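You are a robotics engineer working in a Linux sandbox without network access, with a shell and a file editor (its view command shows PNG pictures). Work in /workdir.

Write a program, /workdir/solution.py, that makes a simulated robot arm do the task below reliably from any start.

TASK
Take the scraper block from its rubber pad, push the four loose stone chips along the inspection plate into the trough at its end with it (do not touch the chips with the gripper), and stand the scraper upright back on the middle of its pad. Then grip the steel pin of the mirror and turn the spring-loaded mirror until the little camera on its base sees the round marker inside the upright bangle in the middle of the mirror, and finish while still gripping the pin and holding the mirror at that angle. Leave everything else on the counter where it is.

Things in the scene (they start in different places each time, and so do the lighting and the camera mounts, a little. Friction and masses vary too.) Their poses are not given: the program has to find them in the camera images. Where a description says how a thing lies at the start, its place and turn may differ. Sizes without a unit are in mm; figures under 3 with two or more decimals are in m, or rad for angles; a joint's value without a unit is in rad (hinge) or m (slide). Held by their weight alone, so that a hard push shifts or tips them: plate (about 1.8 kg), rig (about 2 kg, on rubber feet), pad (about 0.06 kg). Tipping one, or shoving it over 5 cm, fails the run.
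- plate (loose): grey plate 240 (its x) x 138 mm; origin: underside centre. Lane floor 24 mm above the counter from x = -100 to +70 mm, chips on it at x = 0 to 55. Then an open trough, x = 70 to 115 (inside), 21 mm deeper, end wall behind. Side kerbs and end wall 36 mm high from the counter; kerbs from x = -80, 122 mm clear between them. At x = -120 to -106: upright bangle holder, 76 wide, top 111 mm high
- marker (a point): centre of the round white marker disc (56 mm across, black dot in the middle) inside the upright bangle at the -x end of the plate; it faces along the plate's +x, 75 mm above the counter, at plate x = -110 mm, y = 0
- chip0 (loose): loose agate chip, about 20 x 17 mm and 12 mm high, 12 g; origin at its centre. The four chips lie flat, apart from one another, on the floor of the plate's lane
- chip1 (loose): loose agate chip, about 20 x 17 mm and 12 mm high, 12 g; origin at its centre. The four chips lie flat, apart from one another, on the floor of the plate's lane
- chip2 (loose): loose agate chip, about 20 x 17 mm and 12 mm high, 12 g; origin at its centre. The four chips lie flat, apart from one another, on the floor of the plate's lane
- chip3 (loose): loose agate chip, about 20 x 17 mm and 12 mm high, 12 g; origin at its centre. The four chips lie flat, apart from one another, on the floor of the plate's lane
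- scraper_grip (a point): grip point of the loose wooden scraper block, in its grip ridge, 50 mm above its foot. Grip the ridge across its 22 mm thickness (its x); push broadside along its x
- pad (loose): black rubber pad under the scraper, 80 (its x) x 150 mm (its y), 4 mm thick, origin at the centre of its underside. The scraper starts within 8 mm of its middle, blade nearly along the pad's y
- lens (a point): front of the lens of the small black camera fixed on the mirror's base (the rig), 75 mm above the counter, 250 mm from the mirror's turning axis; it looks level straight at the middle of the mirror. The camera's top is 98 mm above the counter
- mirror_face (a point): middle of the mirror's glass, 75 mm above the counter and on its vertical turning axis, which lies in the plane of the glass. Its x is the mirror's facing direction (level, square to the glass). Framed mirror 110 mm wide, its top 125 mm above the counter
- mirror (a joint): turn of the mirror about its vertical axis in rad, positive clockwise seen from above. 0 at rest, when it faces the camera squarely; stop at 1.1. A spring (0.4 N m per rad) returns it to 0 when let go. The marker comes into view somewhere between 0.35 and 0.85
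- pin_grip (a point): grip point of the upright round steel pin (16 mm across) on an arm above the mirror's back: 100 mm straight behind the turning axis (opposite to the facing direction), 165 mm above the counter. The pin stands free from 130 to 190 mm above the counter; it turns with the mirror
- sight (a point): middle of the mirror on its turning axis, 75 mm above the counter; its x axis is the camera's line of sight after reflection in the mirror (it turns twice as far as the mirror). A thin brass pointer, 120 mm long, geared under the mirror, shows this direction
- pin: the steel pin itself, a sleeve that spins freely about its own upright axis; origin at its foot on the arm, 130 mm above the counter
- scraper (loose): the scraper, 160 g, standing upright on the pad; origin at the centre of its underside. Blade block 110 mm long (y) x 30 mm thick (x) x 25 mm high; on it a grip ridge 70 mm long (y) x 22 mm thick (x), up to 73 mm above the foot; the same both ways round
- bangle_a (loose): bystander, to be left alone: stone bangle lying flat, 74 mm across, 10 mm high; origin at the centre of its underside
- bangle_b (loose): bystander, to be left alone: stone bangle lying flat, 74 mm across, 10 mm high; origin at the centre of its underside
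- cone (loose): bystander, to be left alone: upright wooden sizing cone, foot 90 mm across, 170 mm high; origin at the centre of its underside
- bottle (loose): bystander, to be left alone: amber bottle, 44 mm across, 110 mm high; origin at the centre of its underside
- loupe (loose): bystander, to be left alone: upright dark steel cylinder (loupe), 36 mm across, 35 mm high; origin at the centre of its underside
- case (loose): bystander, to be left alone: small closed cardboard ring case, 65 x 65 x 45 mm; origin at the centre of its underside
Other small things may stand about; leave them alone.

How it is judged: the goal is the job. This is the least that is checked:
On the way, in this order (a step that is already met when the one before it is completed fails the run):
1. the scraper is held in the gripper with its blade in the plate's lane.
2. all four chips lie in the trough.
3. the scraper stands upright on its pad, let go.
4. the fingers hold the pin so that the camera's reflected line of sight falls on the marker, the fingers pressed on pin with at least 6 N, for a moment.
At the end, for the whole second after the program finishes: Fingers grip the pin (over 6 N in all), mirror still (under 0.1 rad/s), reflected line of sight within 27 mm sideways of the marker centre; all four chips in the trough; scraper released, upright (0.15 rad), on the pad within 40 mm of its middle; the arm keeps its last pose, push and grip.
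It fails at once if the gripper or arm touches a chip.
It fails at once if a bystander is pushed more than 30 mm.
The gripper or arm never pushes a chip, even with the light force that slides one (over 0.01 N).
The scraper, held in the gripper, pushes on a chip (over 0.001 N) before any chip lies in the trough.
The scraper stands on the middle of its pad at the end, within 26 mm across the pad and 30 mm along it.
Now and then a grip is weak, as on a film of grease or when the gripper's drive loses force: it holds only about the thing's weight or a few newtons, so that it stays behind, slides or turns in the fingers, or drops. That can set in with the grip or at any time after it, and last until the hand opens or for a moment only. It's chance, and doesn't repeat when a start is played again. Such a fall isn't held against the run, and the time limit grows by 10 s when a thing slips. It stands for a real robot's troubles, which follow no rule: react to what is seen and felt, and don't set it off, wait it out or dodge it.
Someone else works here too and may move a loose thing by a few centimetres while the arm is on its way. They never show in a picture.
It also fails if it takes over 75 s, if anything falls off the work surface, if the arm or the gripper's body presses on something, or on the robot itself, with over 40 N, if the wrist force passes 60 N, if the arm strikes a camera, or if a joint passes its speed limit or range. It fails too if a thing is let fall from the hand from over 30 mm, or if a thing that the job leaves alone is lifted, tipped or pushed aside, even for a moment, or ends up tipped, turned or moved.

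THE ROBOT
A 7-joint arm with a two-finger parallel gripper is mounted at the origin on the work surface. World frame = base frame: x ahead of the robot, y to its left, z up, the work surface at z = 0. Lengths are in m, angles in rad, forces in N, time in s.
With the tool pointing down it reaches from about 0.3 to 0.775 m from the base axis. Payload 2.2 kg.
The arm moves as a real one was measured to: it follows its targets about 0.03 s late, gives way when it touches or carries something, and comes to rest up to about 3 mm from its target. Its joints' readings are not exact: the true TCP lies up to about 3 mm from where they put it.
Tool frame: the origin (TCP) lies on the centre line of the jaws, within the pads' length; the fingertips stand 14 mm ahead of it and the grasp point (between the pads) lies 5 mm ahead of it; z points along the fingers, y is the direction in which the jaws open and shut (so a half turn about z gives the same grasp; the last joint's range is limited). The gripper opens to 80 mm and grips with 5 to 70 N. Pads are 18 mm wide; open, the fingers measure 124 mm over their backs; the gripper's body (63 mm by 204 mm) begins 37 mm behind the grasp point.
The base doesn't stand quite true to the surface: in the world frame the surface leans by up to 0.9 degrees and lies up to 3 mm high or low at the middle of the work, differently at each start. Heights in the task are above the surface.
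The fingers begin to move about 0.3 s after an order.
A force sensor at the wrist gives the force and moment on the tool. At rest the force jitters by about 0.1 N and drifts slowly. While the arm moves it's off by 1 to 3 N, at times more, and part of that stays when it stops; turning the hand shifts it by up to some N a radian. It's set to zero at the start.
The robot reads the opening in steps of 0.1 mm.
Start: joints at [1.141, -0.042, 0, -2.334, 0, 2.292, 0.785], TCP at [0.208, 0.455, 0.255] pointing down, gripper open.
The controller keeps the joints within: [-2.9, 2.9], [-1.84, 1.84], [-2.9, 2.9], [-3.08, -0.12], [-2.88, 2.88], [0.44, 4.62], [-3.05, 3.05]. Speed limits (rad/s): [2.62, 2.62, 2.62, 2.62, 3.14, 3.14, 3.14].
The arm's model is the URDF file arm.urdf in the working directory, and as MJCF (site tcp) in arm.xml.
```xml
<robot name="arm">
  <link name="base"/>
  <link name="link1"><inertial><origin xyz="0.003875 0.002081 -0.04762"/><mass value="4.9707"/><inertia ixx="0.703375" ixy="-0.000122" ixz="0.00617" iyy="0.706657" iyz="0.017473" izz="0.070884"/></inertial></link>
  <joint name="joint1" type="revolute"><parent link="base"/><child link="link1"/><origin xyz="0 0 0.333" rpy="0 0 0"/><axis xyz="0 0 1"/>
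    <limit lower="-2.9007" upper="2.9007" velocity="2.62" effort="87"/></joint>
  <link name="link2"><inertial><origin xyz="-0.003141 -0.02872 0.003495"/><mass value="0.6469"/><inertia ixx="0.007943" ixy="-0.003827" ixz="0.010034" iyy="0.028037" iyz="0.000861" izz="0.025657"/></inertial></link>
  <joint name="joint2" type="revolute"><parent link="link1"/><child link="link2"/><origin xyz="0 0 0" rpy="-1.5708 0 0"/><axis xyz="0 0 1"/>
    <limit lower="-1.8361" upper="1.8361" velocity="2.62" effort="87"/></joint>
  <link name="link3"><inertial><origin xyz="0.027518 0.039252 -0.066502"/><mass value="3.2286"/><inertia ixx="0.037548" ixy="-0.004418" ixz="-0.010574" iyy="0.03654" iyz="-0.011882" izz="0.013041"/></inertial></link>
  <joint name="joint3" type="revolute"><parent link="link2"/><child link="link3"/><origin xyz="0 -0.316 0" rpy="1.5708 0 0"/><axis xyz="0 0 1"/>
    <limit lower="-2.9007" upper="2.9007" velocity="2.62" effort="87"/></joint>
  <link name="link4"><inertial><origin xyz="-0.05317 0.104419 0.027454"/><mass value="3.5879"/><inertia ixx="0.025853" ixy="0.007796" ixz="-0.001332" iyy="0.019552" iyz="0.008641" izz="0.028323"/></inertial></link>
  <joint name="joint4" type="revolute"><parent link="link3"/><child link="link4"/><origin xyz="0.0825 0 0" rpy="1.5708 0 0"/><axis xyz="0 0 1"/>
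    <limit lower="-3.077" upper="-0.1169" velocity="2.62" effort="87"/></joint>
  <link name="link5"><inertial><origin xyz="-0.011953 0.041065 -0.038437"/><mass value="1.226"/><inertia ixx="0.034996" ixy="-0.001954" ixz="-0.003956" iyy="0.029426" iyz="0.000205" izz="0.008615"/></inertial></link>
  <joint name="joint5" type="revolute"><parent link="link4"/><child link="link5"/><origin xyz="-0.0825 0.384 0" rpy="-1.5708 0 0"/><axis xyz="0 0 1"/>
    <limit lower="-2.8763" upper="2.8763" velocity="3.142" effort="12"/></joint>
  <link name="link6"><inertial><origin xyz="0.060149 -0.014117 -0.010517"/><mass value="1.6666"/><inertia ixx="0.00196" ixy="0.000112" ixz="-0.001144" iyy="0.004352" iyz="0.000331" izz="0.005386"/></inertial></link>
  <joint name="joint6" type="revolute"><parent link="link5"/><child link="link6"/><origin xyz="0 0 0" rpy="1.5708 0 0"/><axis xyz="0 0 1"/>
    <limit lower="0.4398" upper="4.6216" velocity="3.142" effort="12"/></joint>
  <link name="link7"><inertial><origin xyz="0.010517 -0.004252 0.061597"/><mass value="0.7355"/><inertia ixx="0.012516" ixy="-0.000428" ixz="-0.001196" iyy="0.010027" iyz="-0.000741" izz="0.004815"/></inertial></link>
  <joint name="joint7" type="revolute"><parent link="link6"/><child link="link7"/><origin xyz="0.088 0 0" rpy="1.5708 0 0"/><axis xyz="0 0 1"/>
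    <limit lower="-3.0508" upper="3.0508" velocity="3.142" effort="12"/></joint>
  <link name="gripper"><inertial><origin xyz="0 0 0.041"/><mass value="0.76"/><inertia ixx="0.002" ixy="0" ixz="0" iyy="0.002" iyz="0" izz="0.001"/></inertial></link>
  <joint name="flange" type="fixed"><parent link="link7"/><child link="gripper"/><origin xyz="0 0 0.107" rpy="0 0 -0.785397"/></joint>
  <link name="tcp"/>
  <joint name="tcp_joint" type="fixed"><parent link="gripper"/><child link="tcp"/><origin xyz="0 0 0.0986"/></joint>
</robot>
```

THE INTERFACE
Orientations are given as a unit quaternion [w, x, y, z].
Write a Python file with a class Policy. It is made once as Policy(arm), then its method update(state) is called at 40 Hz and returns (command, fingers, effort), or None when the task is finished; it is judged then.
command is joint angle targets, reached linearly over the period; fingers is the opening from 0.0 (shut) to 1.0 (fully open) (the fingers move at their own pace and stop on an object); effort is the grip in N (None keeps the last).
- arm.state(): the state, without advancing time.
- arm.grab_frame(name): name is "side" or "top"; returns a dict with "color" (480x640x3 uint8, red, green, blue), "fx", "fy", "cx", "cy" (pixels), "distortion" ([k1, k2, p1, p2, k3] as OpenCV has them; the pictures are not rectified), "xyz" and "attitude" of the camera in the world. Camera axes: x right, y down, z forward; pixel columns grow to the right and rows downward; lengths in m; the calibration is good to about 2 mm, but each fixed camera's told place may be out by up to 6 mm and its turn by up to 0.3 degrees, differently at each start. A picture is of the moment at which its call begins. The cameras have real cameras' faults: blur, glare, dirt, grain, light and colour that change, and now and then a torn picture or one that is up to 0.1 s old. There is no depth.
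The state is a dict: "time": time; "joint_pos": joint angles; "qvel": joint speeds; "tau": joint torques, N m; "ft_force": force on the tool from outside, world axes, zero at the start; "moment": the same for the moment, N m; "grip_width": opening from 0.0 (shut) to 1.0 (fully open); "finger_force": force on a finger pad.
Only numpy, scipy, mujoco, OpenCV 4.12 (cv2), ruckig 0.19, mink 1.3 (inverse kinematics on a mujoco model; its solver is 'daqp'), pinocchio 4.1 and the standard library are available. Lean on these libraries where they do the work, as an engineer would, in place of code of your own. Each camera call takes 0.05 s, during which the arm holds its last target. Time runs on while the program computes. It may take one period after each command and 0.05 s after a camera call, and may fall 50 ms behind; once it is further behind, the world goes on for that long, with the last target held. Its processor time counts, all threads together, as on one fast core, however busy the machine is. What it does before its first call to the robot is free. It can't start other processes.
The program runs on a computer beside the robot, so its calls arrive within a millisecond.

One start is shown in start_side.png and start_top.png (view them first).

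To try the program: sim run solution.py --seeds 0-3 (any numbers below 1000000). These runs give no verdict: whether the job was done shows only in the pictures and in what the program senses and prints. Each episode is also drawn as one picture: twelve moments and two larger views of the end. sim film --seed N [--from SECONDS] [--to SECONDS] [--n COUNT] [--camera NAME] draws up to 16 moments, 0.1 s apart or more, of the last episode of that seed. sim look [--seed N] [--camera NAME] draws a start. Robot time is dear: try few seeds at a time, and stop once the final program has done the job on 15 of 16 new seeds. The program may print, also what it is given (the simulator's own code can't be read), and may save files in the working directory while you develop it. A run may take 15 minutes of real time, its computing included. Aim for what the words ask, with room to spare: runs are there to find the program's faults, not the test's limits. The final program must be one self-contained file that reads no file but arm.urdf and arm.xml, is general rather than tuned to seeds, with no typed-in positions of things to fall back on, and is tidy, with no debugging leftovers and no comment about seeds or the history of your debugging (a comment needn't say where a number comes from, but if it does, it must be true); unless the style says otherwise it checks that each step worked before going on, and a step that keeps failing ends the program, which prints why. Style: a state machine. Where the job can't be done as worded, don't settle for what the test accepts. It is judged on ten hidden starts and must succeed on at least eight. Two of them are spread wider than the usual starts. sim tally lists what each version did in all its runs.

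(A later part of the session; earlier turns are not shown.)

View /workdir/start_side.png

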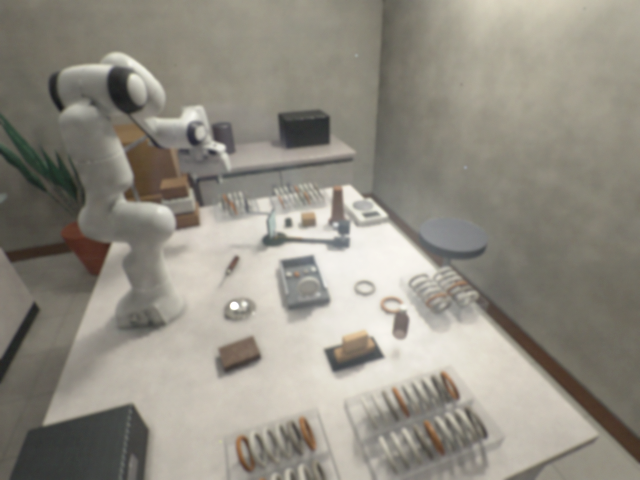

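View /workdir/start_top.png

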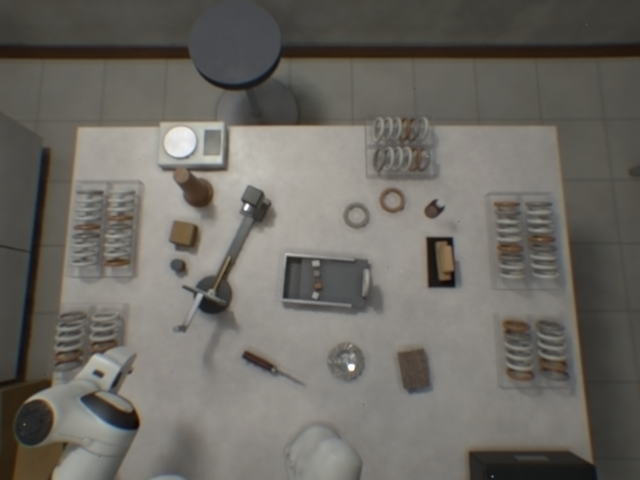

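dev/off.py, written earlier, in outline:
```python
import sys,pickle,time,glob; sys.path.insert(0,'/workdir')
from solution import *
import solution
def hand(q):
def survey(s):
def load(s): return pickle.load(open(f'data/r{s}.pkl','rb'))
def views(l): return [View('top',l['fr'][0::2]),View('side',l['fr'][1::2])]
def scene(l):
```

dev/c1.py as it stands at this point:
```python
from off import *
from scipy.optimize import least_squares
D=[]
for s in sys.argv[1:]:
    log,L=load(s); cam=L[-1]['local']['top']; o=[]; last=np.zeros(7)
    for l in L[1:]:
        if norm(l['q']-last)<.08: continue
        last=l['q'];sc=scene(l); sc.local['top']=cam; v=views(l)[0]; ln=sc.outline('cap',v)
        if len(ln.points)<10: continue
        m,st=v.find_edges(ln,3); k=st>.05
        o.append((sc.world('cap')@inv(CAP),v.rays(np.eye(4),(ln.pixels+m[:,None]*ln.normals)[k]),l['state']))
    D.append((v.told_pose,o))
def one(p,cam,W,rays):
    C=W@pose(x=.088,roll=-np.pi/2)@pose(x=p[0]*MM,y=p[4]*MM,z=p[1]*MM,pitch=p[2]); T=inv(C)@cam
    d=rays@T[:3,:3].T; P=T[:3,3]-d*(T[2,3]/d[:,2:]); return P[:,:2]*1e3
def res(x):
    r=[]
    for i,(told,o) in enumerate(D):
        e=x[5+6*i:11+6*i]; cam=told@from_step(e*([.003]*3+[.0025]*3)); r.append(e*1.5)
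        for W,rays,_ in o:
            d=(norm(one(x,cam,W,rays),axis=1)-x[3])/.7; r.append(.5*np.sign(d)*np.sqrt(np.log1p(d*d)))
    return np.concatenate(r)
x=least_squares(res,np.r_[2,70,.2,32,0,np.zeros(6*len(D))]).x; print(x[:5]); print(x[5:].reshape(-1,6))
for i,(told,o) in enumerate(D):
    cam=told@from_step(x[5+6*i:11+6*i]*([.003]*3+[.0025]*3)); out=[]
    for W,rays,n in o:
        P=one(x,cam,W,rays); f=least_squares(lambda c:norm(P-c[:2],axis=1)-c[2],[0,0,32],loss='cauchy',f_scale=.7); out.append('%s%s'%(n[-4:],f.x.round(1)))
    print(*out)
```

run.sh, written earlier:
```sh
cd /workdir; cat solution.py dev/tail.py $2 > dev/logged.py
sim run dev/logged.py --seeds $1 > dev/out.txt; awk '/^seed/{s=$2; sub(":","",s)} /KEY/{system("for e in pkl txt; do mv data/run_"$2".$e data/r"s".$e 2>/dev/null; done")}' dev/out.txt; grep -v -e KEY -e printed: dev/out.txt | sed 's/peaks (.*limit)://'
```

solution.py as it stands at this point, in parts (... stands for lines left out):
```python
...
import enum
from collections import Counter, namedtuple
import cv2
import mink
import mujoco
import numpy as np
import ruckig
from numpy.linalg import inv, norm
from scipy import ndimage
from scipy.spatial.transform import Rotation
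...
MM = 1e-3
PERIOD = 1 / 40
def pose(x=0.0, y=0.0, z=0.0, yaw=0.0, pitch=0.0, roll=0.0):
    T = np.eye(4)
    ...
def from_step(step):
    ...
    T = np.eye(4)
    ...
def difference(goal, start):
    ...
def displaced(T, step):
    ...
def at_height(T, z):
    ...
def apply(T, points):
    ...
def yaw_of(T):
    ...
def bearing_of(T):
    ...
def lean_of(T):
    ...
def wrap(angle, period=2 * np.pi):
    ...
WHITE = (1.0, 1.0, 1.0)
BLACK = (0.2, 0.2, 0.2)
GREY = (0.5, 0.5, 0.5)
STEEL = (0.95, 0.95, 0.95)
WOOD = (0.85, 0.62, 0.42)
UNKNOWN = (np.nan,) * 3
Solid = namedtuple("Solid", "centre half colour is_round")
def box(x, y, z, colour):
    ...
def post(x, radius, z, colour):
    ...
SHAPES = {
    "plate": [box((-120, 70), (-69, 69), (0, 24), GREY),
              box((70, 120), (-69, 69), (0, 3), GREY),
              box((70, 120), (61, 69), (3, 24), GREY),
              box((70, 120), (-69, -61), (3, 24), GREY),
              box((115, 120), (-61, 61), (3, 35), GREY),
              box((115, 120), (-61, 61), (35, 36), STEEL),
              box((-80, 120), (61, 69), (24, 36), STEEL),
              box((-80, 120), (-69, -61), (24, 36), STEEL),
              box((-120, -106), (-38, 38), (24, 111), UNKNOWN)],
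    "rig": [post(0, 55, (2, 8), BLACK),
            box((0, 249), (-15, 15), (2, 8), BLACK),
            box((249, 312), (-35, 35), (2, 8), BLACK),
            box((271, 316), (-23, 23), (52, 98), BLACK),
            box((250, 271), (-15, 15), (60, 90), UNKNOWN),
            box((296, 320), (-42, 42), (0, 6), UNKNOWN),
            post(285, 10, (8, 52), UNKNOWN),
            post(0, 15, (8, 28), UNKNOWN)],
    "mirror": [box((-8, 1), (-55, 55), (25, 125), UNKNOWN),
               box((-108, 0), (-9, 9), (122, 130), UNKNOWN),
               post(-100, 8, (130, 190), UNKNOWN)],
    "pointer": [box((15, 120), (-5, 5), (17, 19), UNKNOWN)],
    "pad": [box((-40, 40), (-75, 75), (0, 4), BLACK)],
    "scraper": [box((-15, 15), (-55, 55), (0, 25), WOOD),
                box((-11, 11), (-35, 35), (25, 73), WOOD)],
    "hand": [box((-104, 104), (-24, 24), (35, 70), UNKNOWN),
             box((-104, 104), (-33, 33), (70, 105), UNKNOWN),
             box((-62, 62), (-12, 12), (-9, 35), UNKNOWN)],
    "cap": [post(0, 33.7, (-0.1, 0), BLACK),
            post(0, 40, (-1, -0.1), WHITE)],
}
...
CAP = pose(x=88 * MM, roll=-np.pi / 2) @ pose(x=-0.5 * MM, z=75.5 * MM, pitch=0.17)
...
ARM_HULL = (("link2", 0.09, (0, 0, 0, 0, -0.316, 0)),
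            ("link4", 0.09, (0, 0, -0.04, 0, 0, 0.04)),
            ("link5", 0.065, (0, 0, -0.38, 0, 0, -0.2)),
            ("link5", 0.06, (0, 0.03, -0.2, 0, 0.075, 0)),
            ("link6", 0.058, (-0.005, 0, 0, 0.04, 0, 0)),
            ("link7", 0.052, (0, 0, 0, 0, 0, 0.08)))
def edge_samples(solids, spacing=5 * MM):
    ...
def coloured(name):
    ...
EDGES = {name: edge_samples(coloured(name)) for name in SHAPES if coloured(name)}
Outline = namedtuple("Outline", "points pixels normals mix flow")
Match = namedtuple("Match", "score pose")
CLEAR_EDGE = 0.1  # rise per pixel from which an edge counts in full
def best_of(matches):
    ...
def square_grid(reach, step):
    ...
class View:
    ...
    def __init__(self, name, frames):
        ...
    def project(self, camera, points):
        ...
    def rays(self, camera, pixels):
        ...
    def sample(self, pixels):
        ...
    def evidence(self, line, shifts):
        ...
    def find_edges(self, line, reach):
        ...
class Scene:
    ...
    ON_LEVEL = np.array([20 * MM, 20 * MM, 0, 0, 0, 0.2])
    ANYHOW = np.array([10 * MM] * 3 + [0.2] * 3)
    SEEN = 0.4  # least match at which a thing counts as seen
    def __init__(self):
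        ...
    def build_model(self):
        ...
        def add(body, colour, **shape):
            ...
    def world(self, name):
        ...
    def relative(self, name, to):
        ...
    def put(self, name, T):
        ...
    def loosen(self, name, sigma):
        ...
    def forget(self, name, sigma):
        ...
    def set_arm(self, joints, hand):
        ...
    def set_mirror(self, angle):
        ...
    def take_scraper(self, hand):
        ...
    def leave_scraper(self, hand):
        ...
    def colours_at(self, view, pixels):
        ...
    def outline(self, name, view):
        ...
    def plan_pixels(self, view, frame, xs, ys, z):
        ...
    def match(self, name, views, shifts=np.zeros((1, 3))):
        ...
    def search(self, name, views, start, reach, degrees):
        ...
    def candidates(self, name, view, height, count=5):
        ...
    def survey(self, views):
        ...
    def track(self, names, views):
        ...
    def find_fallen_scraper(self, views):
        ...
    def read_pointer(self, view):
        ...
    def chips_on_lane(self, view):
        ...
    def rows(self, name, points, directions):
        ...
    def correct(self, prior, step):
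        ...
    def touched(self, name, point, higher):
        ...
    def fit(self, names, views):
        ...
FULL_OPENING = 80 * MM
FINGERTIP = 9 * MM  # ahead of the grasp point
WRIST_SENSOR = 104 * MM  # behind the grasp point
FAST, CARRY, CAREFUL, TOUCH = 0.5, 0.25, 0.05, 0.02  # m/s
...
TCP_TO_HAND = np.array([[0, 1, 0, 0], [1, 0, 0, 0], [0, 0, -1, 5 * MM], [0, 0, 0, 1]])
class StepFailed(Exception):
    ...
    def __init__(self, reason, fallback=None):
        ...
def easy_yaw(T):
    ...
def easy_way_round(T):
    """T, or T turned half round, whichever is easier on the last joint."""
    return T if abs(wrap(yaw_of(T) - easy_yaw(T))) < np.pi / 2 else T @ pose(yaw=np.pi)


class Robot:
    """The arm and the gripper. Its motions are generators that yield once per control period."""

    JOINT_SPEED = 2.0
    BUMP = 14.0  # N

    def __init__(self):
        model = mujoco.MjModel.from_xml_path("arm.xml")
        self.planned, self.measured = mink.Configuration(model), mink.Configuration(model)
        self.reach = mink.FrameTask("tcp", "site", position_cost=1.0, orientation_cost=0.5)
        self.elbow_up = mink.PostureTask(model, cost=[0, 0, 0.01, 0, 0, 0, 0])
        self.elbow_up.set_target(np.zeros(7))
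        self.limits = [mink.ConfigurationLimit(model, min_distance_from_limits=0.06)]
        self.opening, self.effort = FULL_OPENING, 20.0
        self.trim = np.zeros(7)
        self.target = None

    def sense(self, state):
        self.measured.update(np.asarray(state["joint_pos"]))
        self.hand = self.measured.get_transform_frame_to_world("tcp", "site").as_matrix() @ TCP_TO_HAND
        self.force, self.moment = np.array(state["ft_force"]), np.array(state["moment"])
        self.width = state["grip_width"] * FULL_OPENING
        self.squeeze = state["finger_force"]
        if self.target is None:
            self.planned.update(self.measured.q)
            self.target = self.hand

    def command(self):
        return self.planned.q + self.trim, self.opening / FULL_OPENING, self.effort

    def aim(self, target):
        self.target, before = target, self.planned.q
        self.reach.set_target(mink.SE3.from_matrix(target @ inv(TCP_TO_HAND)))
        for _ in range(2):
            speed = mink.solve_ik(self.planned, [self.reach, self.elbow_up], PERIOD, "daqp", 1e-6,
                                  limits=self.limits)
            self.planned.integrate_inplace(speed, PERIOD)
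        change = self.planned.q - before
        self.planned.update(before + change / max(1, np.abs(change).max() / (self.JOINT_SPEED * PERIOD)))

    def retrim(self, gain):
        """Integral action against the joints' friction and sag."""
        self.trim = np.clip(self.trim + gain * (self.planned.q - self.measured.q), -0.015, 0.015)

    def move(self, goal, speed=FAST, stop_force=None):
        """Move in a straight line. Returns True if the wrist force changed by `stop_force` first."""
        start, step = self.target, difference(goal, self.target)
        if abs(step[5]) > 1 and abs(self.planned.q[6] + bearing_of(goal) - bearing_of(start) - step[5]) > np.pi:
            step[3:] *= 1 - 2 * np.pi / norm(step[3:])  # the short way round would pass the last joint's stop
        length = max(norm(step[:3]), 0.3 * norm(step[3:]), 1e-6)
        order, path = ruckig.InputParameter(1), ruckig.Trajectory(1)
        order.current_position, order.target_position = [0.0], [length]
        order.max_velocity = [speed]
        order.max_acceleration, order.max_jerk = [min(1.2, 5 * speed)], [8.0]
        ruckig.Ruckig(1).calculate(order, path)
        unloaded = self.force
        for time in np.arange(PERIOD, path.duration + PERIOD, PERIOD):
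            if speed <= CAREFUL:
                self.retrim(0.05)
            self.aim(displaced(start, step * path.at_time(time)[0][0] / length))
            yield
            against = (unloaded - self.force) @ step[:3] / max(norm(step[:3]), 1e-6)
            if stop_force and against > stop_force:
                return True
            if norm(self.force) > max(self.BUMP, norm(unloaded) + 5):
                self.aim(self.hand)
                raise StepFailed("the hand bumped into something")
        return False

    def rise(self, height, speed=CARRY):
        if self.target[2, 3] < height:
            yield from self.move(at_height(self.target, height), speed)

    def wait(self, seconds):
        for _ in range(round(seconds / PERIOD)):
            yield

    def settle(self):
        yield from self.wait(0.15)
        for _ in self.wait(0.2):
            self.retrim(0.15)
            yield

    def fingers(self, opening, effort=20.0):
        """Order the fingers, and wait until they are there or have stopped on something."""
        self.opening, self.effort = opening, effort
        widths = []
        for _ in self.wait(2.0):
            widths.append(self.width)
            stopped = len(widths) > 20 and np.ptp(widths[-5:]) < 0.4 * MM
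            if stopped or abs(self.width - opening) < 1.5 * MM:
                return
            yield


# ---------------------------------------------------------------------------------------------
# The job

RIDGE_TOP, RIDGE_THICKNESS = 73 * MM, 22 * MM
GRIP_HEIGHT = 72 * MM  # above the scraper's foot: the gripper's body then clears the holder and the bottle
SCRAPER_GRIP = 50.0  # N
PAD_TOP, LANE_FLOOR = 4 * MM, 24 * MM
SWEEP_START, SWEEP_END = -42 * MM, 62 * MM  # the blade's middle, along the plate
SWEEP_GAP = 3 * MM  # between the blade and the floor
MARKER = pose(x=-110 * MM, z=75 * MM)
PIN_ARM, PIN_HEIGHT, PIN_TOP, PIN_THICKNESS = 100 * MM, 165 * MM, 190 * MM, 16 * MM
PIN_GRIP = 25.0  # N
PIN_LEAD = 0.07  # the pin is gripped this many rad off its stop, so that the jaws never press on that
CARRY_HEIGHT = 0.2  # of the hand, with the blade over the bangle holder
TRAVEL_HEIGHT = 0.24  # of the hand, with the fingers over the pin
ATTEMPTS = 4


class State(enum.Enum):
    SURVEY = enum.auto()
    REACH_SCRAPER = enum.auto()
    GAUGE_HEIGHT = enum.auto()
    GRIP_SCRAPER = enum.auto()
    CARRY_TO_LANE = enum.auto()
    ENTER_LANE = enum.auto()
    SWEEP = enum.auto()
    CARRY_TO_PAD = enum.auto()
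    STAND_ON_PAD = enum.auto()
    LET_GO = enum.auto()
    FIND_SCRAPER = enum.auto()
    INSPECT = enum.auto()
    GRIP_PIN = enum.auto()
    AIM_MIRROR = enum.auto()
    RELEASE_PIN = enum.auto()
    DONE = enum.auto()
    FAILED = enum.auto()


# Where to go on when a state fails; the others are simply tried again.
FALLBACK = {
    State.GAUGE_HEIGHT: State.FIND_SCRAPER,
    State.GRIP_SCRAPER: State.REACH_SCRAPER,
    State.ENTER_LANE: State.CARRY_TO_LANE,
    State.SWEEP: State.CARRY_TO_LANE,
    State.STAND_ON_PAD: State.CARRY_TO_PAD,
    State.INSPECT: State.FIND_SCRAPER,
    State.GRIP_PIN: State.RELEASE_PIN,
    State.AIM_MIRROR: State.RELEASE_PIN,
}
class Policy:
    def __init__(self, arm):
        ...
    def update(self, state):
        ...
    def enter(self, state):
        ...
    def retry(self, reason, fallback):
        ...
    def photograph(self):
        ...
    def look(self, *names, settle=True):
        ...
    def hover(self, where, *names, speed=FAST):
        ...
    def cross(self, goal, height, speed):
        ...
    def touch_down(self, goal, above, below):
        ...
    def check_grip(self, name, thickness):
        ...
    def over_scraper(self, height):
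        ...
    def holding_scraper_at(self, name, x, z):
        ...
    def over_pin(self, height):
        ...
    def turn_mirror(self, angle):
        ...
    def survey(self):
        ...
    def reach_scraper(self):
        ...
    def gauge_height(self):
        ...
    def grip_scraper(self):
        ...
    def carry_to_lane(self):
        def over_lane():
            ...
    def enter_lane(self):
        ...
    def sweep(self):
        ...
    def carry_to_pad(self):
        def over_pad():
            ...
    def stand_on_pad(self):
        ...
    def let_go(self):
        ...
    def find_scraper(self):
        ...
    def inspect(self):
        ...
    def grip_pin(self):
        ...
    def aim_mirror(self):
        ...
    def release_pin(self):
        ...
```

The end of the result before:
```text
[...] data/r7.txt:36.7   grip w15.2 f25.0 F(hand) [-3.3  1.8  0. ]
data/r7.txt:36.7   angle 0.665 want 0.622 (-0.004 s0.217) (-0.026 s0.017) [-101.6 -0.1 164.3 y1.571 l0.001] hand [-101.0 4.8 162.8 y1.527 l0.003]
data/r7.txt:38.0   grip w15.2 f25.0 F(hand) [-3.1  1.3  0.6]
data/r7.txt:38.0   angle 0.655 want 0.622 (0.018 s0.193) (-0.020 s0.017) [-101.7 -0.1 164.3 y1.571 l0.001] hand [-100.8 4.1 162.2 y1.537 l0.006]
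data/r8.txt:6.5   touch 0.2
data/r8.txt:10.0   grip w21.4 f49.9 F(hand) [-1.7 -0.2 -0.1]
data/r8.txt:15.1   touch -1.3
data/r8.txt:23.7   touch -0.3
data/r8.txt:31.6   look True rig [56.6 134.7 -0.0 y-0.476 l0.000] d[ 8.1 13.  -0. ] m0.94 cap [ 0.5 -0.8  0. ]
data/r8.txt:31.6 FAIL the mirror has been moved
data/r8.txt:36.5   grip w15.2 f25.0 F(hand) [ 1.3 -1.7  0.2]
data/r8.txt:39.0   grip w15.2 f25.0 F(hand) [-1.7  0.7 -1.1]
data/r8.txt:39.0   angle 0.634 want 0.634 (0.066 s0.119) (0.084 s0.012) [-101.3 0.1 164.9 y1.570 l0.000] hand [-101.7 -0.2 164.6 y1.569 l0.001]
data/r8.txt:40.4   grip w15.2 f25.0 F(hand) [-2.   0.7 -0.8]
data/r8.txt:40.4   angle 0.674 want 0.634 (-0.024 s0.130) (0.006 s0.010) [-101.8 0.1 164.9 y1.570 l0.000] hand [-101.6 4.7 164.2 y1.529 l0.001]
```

```bash
cd /workdir; export OPENBLAS_NUM_THREADS=1; cat > dev/v2.py <<'E'
from off import *
def crop(sc,v,c3,h,k,lines):
    cam=sc.world(v.name);c=v.project(cam,c3[None])[0].astype(int); im=np.ascontiguousarray(draw(sc,v,['rig'],k,(c[0]-h,c[1]-h,c[0]+h,c[1]+h)))
    for T,a,b,col in lines:
        for p in v.project(cam,apply(T,np.linspace(a,b,7)*MM)): cv2.circle(im,tuple(int(x) for x in np.rint((p-c+h+.5)*k-.5)),2,col,-1)
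    return im
rows=[]
for s in sys.argv[1:]:
    log,L=load(s); r=[]
    for l in([l for l in L if l['state']=='GRIP_PIN'][-1],L[-1]):
        sc=scene(l);v=views(l);sc.track(['rig'],v)
        if l is L[-1]: sc.set_mirror(-sc.read_pointer(v[0])/2)
        M=sc.world('mirror');H=sc.world('hand');G=(0,255,0)
        ln=[(M,(0,0,130),(-100,0,130),G),(M,(-100,0,130),(-100,0,190),G),(M,(-4,-55,125),(-4,55,125),G),(sc.world('pointer'),(0,0,18),(120,0,18),G),(H,(0,0,-9),(0,0,37),(255,0,0)),(H,(-102,0,45),(102,0,45),(255,0,0))]
        r+=[crop(sc,w,apply(sc.world('rig'),[-.02,0,.1]),h,k,ln) for w,h,k in zip(v,(49,35),(5,7))]
    rows.append(np.hstack(r))
cv2.imwrite('pics/a.png',np.vstack(rows))
E
python3 dev/v2.py 3 5 7; python3 dev/c1.py 0 1 2 3 4 5 6 7 8 | head -10
```

View /workdir/pics/a.png

```text
[-1.05 74.37  0.16 33.68 -1.61]
[[ 0.41  1.16  0.08 -0.71 -0.14 -1.51]
 [ 1.38 -1.46 -0.53  0.72  0.91 -0.36]
 [ 0.41  0.84  1.67 -1.04 -0.71 -0.99]
 [-0.13  0.24  0.95 -0.32 -0.98 -0.09]
 [ 0.25 -0.48 -1.57  0.56  0.61 -1.74]
 [-0.09 -0.42 -1.06 -0.15  0.04 -1.61]
 [ 0.05 -0.59  0.22 -0.04 -0.18  0.4 ]
 [-0.53 -0.38 -0.52 -0.28  0.27  0.96]
 [-1.24 -0.35  0.98 -0.04 -0.49 -0.93]]
```

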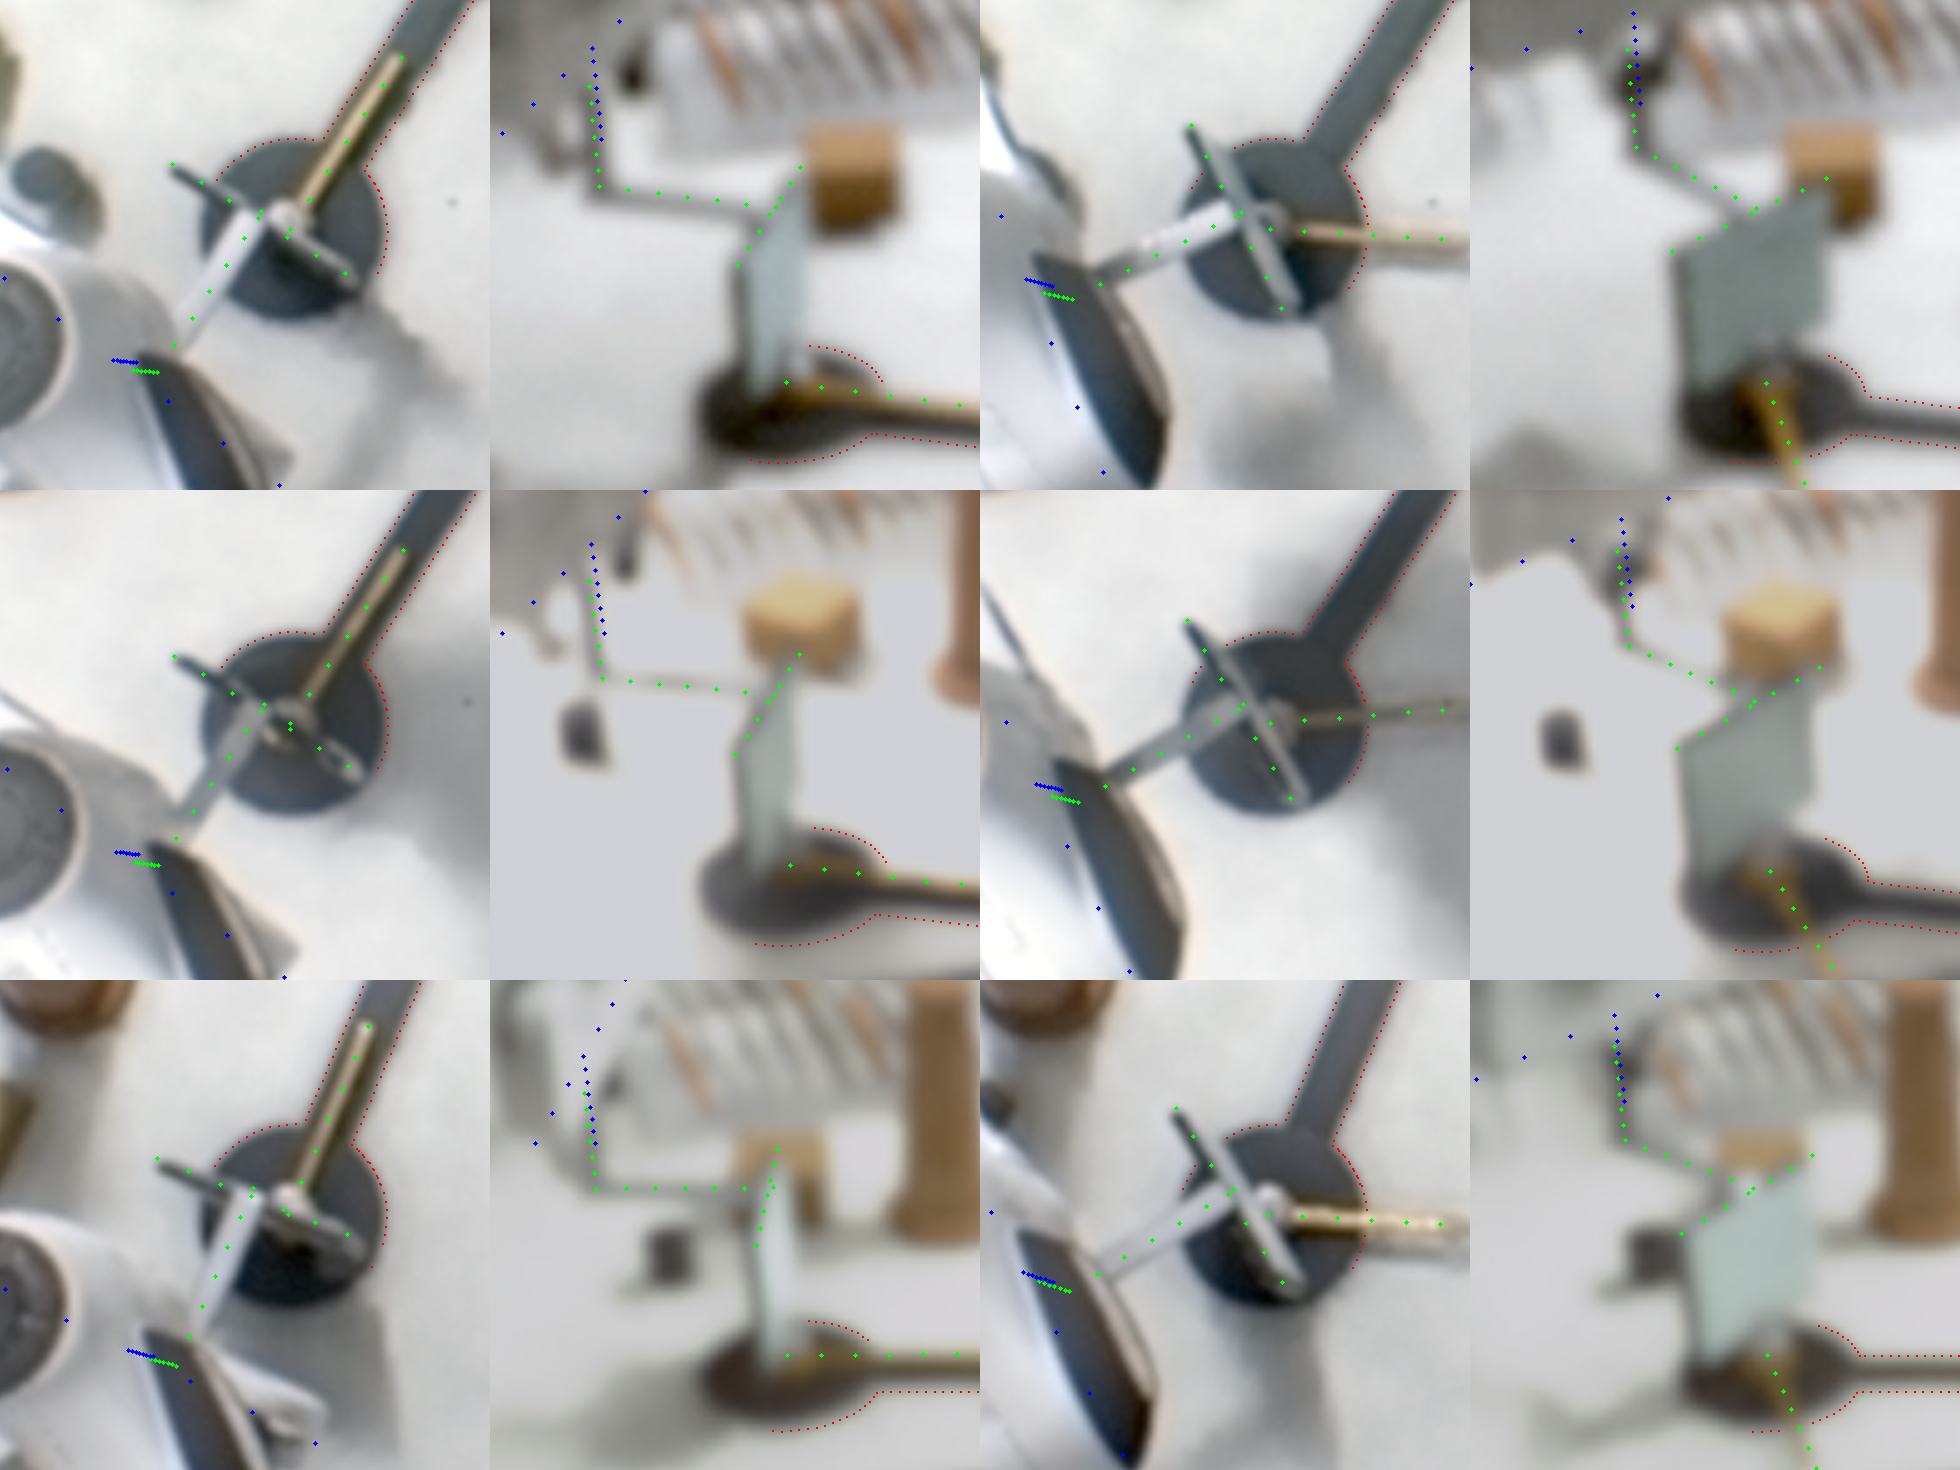

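```bash
cd /workdir; export OPENBLAS_NUM_THREADS=1; cat > dev/c3.py <<'E'
from off import *
from multiprocessing import Pool
def replay(log,L,V,cap,sig):
    solution.CAP=pose(x=.088,roll=-np.pi/2)@pose(cap[0]*MM,cap[1]*MM,cap[2]*MM,pitch=.165)
    sc=Scene();out={}
    def arm(l):
        sc.set_arm(l['q'],l['local']['hand']); sc.forget('cap',[sig*MM]*3+[0]*3)
    for i,(l,v) in enumerate(zip(L,V)):
        arm(l)
        if i==0: sc.survey(v); continue
        sc.local['mirror']=l['local']['mirror'];sc.local['pointer']=l['local']['pointer']
        n=dict(REACH_SCRAPER=[],GRIP_SCRAPER=[],CARRY_TO_LANE=[],ENTER_LANE=[],CARRY_TO_PAD=['plate'],INSPECT=['rig','plate','pad'],GRIP_PIN=['rig'],RELEASE_PIN=['rig'],AIM_MIRROR=['rig','plate']).get(l['state'],[])
        sc.track(n,v)
        if i==1:
            h=min([h for nm,st,h,g in log[:400] if nm=='GAUGE_HEIGHT'],key=lambda h:h[2,3]); p=apply(sc.world('scraper'),[0,0,.082]); out['g']=(h[2,3]-p[2]);sc.touched('scraper',p,h[2,3]-p[2])
        if l['state']=='CARRY_TO_LANE': sc.local['scraper']=pose(z=-5)
        if l['state']=='INSPECT' and 's' not in out:
            h=[h for nm,st,h,g in log if nm=='LET_GO'][-20]; sc.local['scraper']=l['local']['scraper']; sc.local['scraper'][2,3]=.004; sc.forget('scraper',sc.ON_LEVEL); sc.fit(['scraper'],v); out['s']=(inv(h)@sc.world('scraper'))[0,3]
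    sc.set_mirror(-sc.read_pointer(v[0])/2); T=sc.relative('hand','mirror')
    return np.array([T[1,3],T[0,3]+.1,out['s'],out['g']])*1e3
C=eval(sys.argv[1])
def job(s):
    log,L=load(s);V=[views(l) for l in L]; return [replay(log,L,V,c[:3],c[3]) for c in C]
R=np.array(Pool(4).map(job,sys.argv[2:]))
for i,c in enumerate(C):
    print(c)
    for j,n in enumerate(('pin tang','pin rad ','scraper ','gauge   ')): print('  ',n,R[:,i,j].round(1),'mean %.1f sd %.1f'%(R[:,i,j].mean(),R[:,i,j].std()))
E
python3 dev/c3.py "[(-.5,0,75.5,1.2),(-1,-1.6,74.4,1.2),(-1,-1.6,74.4,100),(1,-1.6,74.4,1.2),(-1,-1.6,77,1.2),(-1,-1.6,74.4,4)]" 0 1 2 3 4 5 6 7 8
```

```text
(-0.5, 0, 75.5, 1.2)
   pin tang [1.2 2.4 2.8 6.9 1.6 6.5 2.2 3.7 4.5] mean 3.5 sd 1.9
   pin rad  [ 2.2 -1.   1.8 -1.5  0.7 -0.4 -0.8 -0.6 -1.6] mean -0.1 sd 1.3
   scraper  [ 1.7 -1.  -0.1 -1.4  0.3 -0.5 -1.  -0.7  0.5] mean -0.2 sd 0.9
   gauge    [ 0.7 -0.1 -1.5 -3.4  2.8 -1.   0.4 -1.   0.1] mean -0.3 sd 1.6
(-1, -1.6, 74.4, 1.2)
   pin tang [2.4 3.4 3.4 7.5 2.5 7.2 3.2 4.2 5.3] mean 4.3 sd 1.8
   pin rad  [ 1.3 -2.2  0.5 -2.7 -0.4 -1.5 -1.9 -1.7 -2.8] mean -1.3 sd 1.3
   scraper  [ 3.2 -0.5  1.2 -0.5  1.8  0.6 -0.4  0.4  1.5] mean 0.8 sd 1.2
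   gauge    [ 0.8 -0.  -1.4 -3.3  2.9 -1.   0.5 -1.   0.1] mean -0.3 sd 1.6
(-1, -1.6, 74.4, 100)
   pin tang [-0.8  6.1 -3.2  7.   5.   5.5  2.2  4.   7.8] mean 3.7 sd 3.5
   pin rad  [ 0.9  0.1  2.2 -3.6 -0.3  1.4  0.2  1.3 -5.8] mean -0.4 sd 2.5
   scraper  [-0.8 -2.7 -5.5 -1.2  1.2 -3.8 -3.8 -3.6  3.8] mean -1.8 sd 2.7
   gauge    [ 1.9  2.2 -1.1 -2.7  4.4  0.8  2.2  1.3  0.9] mean 1.1 sd 1.9
(1, -1.6, 74.4, 1.2)
   pin tang [0.8 1.8 1.9 6.  0.8 5.9 1.7 2.9 3.9] mean 2.9 sd 1.9
   pin rad  [ 0.1 -3.1 -0.3 -3.5 -1.3 -2.5 -2.8 -2.6 -3.8] mean -2.2 sd 1.3
   scraper  [ 3.  -0.2  1.5  0.1  2.   0.8  0.5  0.5  2. ] mean 1.1 sd 1.0
   gauge    [ 0.7 -0.3 -1.6 -3.6  2.7 -1.1  0.3 -1.3 -0.1] mean -0.5 sd 1.6
(-1, -1.6, 77, 1.2)
   pin tang [1.9 2.8 3.3 7.4 2.1 7.2 2.8 3.9 5.2] mean 4.1 sd 2.0
   pin rad  [ 1.  -2.3  0.4 -2.8 -0.7 -1.6 -2.1 -1.5 -2.9] mean -1.4 sd 1.3
   scraper  [ 3.6 -0.3  1.7  0.1  2.   1.4  0.1  0.7  2.2] mean 1.3 sd 1.2
   gauge    [ 0.4 -0.4 -1.8 -3.7  2.5 -1.3  0.1 -1.4 -0.3] mean -0.7 sd 1.6
(-1, -1.6, 74.4, 4)
   pin tang [1.5 4.  2.3 6.9 2.8 6.1 3.  3.8 5.2] mean 4.0 sd 1.7
   pin rad  [ 1.2 -1.2  0.9 -2.2 -0.  -0.8 -1.4 -0.8 -2.9] mean -0.8 sd 1.3
   scraper  [ 1.9 -0.9 -0.4 -1.   1.6 -0.6 -1.3 -1.   1.6] mean 0.0 sd 1.2
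   gauge    [ 1.3  1.  -1.1 -3.2  3.6 -0.1  1.3 -0.   0.2] mean 0.3 sd 1.8
```

```bash
cd /workdir; export OPENBLAS_NUM_THREADS=1; cat > dev/c4.py <<'E'
from off import *
rows=[]
for s in sys.argv[1:]:
    log,L=load(s); G=[l for l in L if l['state']=='GRIP_PIN'][-1]
    i=[k for k,x in enumerate(log) if x[1]['time']>=G['t']][0]
    av=lambda a,k:np.mean([x[1][k] for x in a],0)
    F=av(log[-8:],'ft_force')-av(log[i:i+10],'ft_force');M=av(log[-8:],'moment')-av(log[i:i+10],'moment');R=log[-1][2][:3,:3]
    print(s,'F',F@R,'M about grasp',(M-np.cross([0,0,-.104],F))@R)
    r=[]
    for l in(G,L[-1]):
        sc=scene(l);v=views(l);sc.track(['rig'],v)
        if l is L[-1]: sc.set_mirror(-sc.read_pointer(v[0])/2)
        a=v[0].sample(sc.plan_pixels(v[0],'mirror',np.arange(-100,20,.333)*MM,np.arange(-30,70,.333)*MM,.127))
        im=np.ascontiguousarray((a[...,::-1].clip(0,1.2)/1.2*255).astype(np.uint8)); im[::6,[66,90,114]]=(0,0,255); im[288,::6]=(0,0,255); r.append(im)
    rows.append(np.vstack(r))
cv2.imwrite('pics/a.png',np.hstack(rows))
E
python3 dev/c4.py 3 4 5 6 7 8
```

View /workdir/pics/a.png

```text
3 F [-2.3   1.14  0.76] M about grasp [0.19 0.17 0.  ]
4 F [-2.87  1.6   1.2 ] M about grasp [ 0.22  0.11 -0.  ]
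5 F [-2.2   1.14 -0.96] M about grasp [0.07 0.23 0.  ]
6 F [-1.77  1.44 -0.37] M about grasp [ 0.16  0.32 -0.01]
7 F [-2.4   0.85  0.73] M about grasp [0.16 0.22 0.02]
8 F [-3.8   1.22 -0.85] M about grasp [ 0.14  0.09 -0.01]
```

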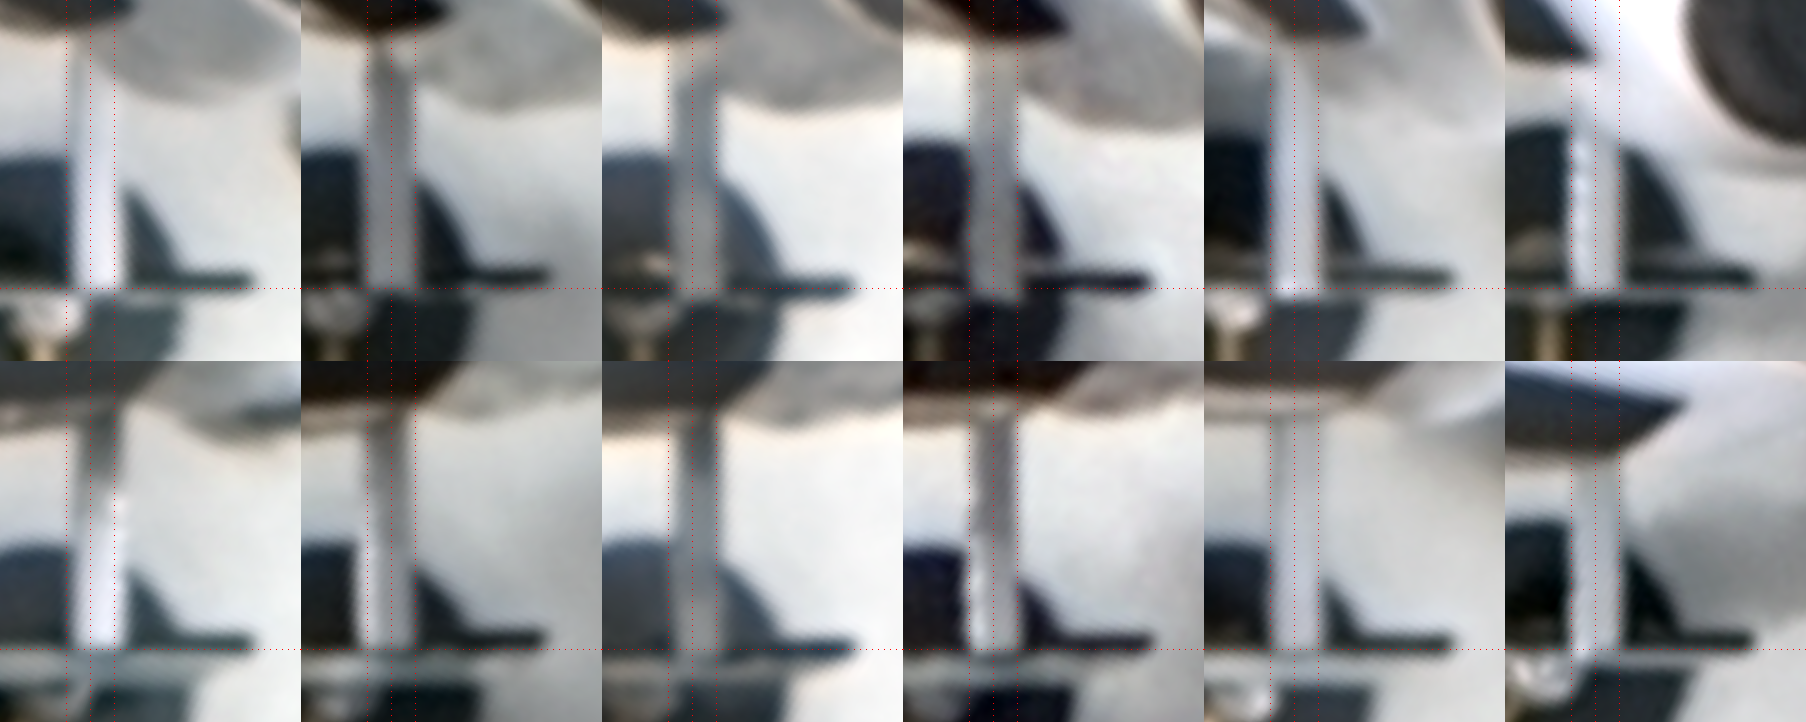

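```bash
cd /workdir; export OPENBLAS_NUM_THREADS=1; python3 - <<'E'
import sys; sys.path.insert(0,'dev')
from off import *
for s in range(3,9):
    log,L=load(s); print(s,*[difference(l['local']['counter'],pose(x=.5))[2:5]*1e3 for l in(L[1],L[3],L[-1])],np.sqrt(np.diag(L[-1]['cov']))[14:17]*1e3, difference(L[-1]['local']['side'],views(L[0])[1].told_pose)*1e3)
E
cat > dev/drop.py <<'E'

# test harness: opens the fingers once, at a chosen place, to imitate a drop
def _hook(s,c):
    if not hasattr(s,'mode'):
        q=open('dev/modes.txt').read().split(); s.mode=q[0]; open('dev/modes.txt','w').write(' '.join(q[1:]+q[:1])); s.t0=None; print('MODE',s.mode)
    st,x,z=s.mode.split(':'); p=s.scene.relative('plate',None); p=(inv(p)@s.robot.hand)[:3,3]*1e3
    if s.t0 is None and s.state.name==st and p[2]>float(z) and (p[0]<float(x) if st=='CARRY_TO_PAD' else p[0]>float(x)): s.t0=s.t
    if s.t0 is not None and s.t<s.t0+.2: return c[0],.32,c[2]
    return c
Policy.hook=_hook
E
echo "CARRY_TO_LANE:-195:180 SWEEP:10:0 CARRY_TO_PAD:-45:180 CARRY_TO_PAD:100:110" > dev/modes.txt; for s in 10 11 12 13; do bash dev/run.sh $s dev/drop.py; done
```

```text
3 [ 0.64  6.53 -8.37] [-1.12  8.27 -8.73] [  1.72  13.1  -10.74] [0.78 2.03 2.66] [ 0.76 -2.67  3.22  5.75  1.08  3.95]
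4 [ 0.83  1.84 10.7 ] [4.34 0.07 8.89] [ 6.27  0.05 18.14] [0.86 2.49 2.83] [-0.24  6.88 -3.33  2.11 -3.2  -4.43]
5 [-0.91 13.99 -6.51] [-0.4  12.27 -6.49] [  2.35  17.76 -11.16] [0.87 2.41 2.79] [-1.76 -7.48  6.41  0.77 -4.54  3.6 ]
6 [2.18 6.07 9.28] [3.63 3.69 9.47] [5.35 6.62 9.16] [0.9  2.22 2.85] [-3.05 -5.34  2.06 -0.51 -1.73  3.68]
7 [ 0.22 14.13 -2.26] [ 1.11 12.03 -3.58] [ 4.53 18.71 -6.  ] [0.9  2.14 2.97] [ 0.53 -7.19  6.26  1.09 -3.4   1.06]
8 [1.16 3.1  4.67] [2.22 3.02 3.88] [3.56 4.38 6.33] [0.89 2.01 2.6 ] [ 0.35  0.45  1.56  4.3  -4.16  3.65]
seed 10: ran (20.01 s, 3.08 s of it while the program computed)
   {'wrist_N': 4.49, 'joint_speed': 0.48}
    MODE CARRY_TO_LANE:-195:180
    11.1 CARRY_TO_LANE: the scraper slipped out of the fingers; trying again
    14.1 FIND_SCRAPER: the scraper lies on its side; trying again
    15.5 FIND_SCRAPER: the scraper lies on its side; trying again
    16.9 FIND_SCRAPER: the scraper lies on its side; trying again
    18.4 FIND_SCRAPER: the scraper lies on its side; giving up
seed 10 drawn, picture: /workdir/pics/film_34_10.png
1 run
seed 11: ran (36.84 s, 2.27 s of it while the program computed)
   {'wrist_N': 6.07, 'joint_speed': 0.61}
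    MODE SWEEP:10:0
    Done: the pointer aims 2 mm from the marker's centre.
seed 11 drawn, picture: /workdir/pics/film_35_11.png
1 run
seed 12: ran (29.54 s, 3.32 s of it while the program computed)
   {'wrist_N': 4.81, 'joint_speed': 0.52}
    MODE CARRY_TO_PAD:-45:180
    20.7 CARRY_TO_PAD: the scraper slipped out of the fingers; trying again
    23.8 FIND_SCRAPER: the scraper lies on its side; trying again
    25.1 FIND_SCRAPER: the scraper lies on its side; trying again
    26.5 FIND_SCRAPER: the scraper lies on its side; trying again
    27.9 FIND_SCRAPER: the scraper lies on its side; giving up
seed 12 drawn, picture: /workdir/pics/film_36_12.png
1 run
seed 13: ran (54.78 s, 3.73 s of it while the program computed)
   {'wrist_N': 5.67, 'joint_speed': 0.57}; upsets: ['rig was moved 32 mm at 17.7 s']
    MODE CARRY_TO_PAD:100:110
    19.3 CARRY_TO_PAD: the scraper slipped out of the fingers; trying again
    27.5 GAUGE_HEIGHT: nothing was felt where the surface should be; trying again
    36.2 GAUGE_HEIGHT: nothing was felt where the surface should be; trying again
    44.8 GAUGE_HEIGHT: nothing was felt where the surface should be; trying again
    53.5 GAUGE_HEIGHT: nothing was felt where the surface should be; giving up
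seed 13 drawn, picture: /workdir/pics/film_37_13.png
1 run
<stdin>:4: RuntimeWarning: invalid value encountered in sqrt
```

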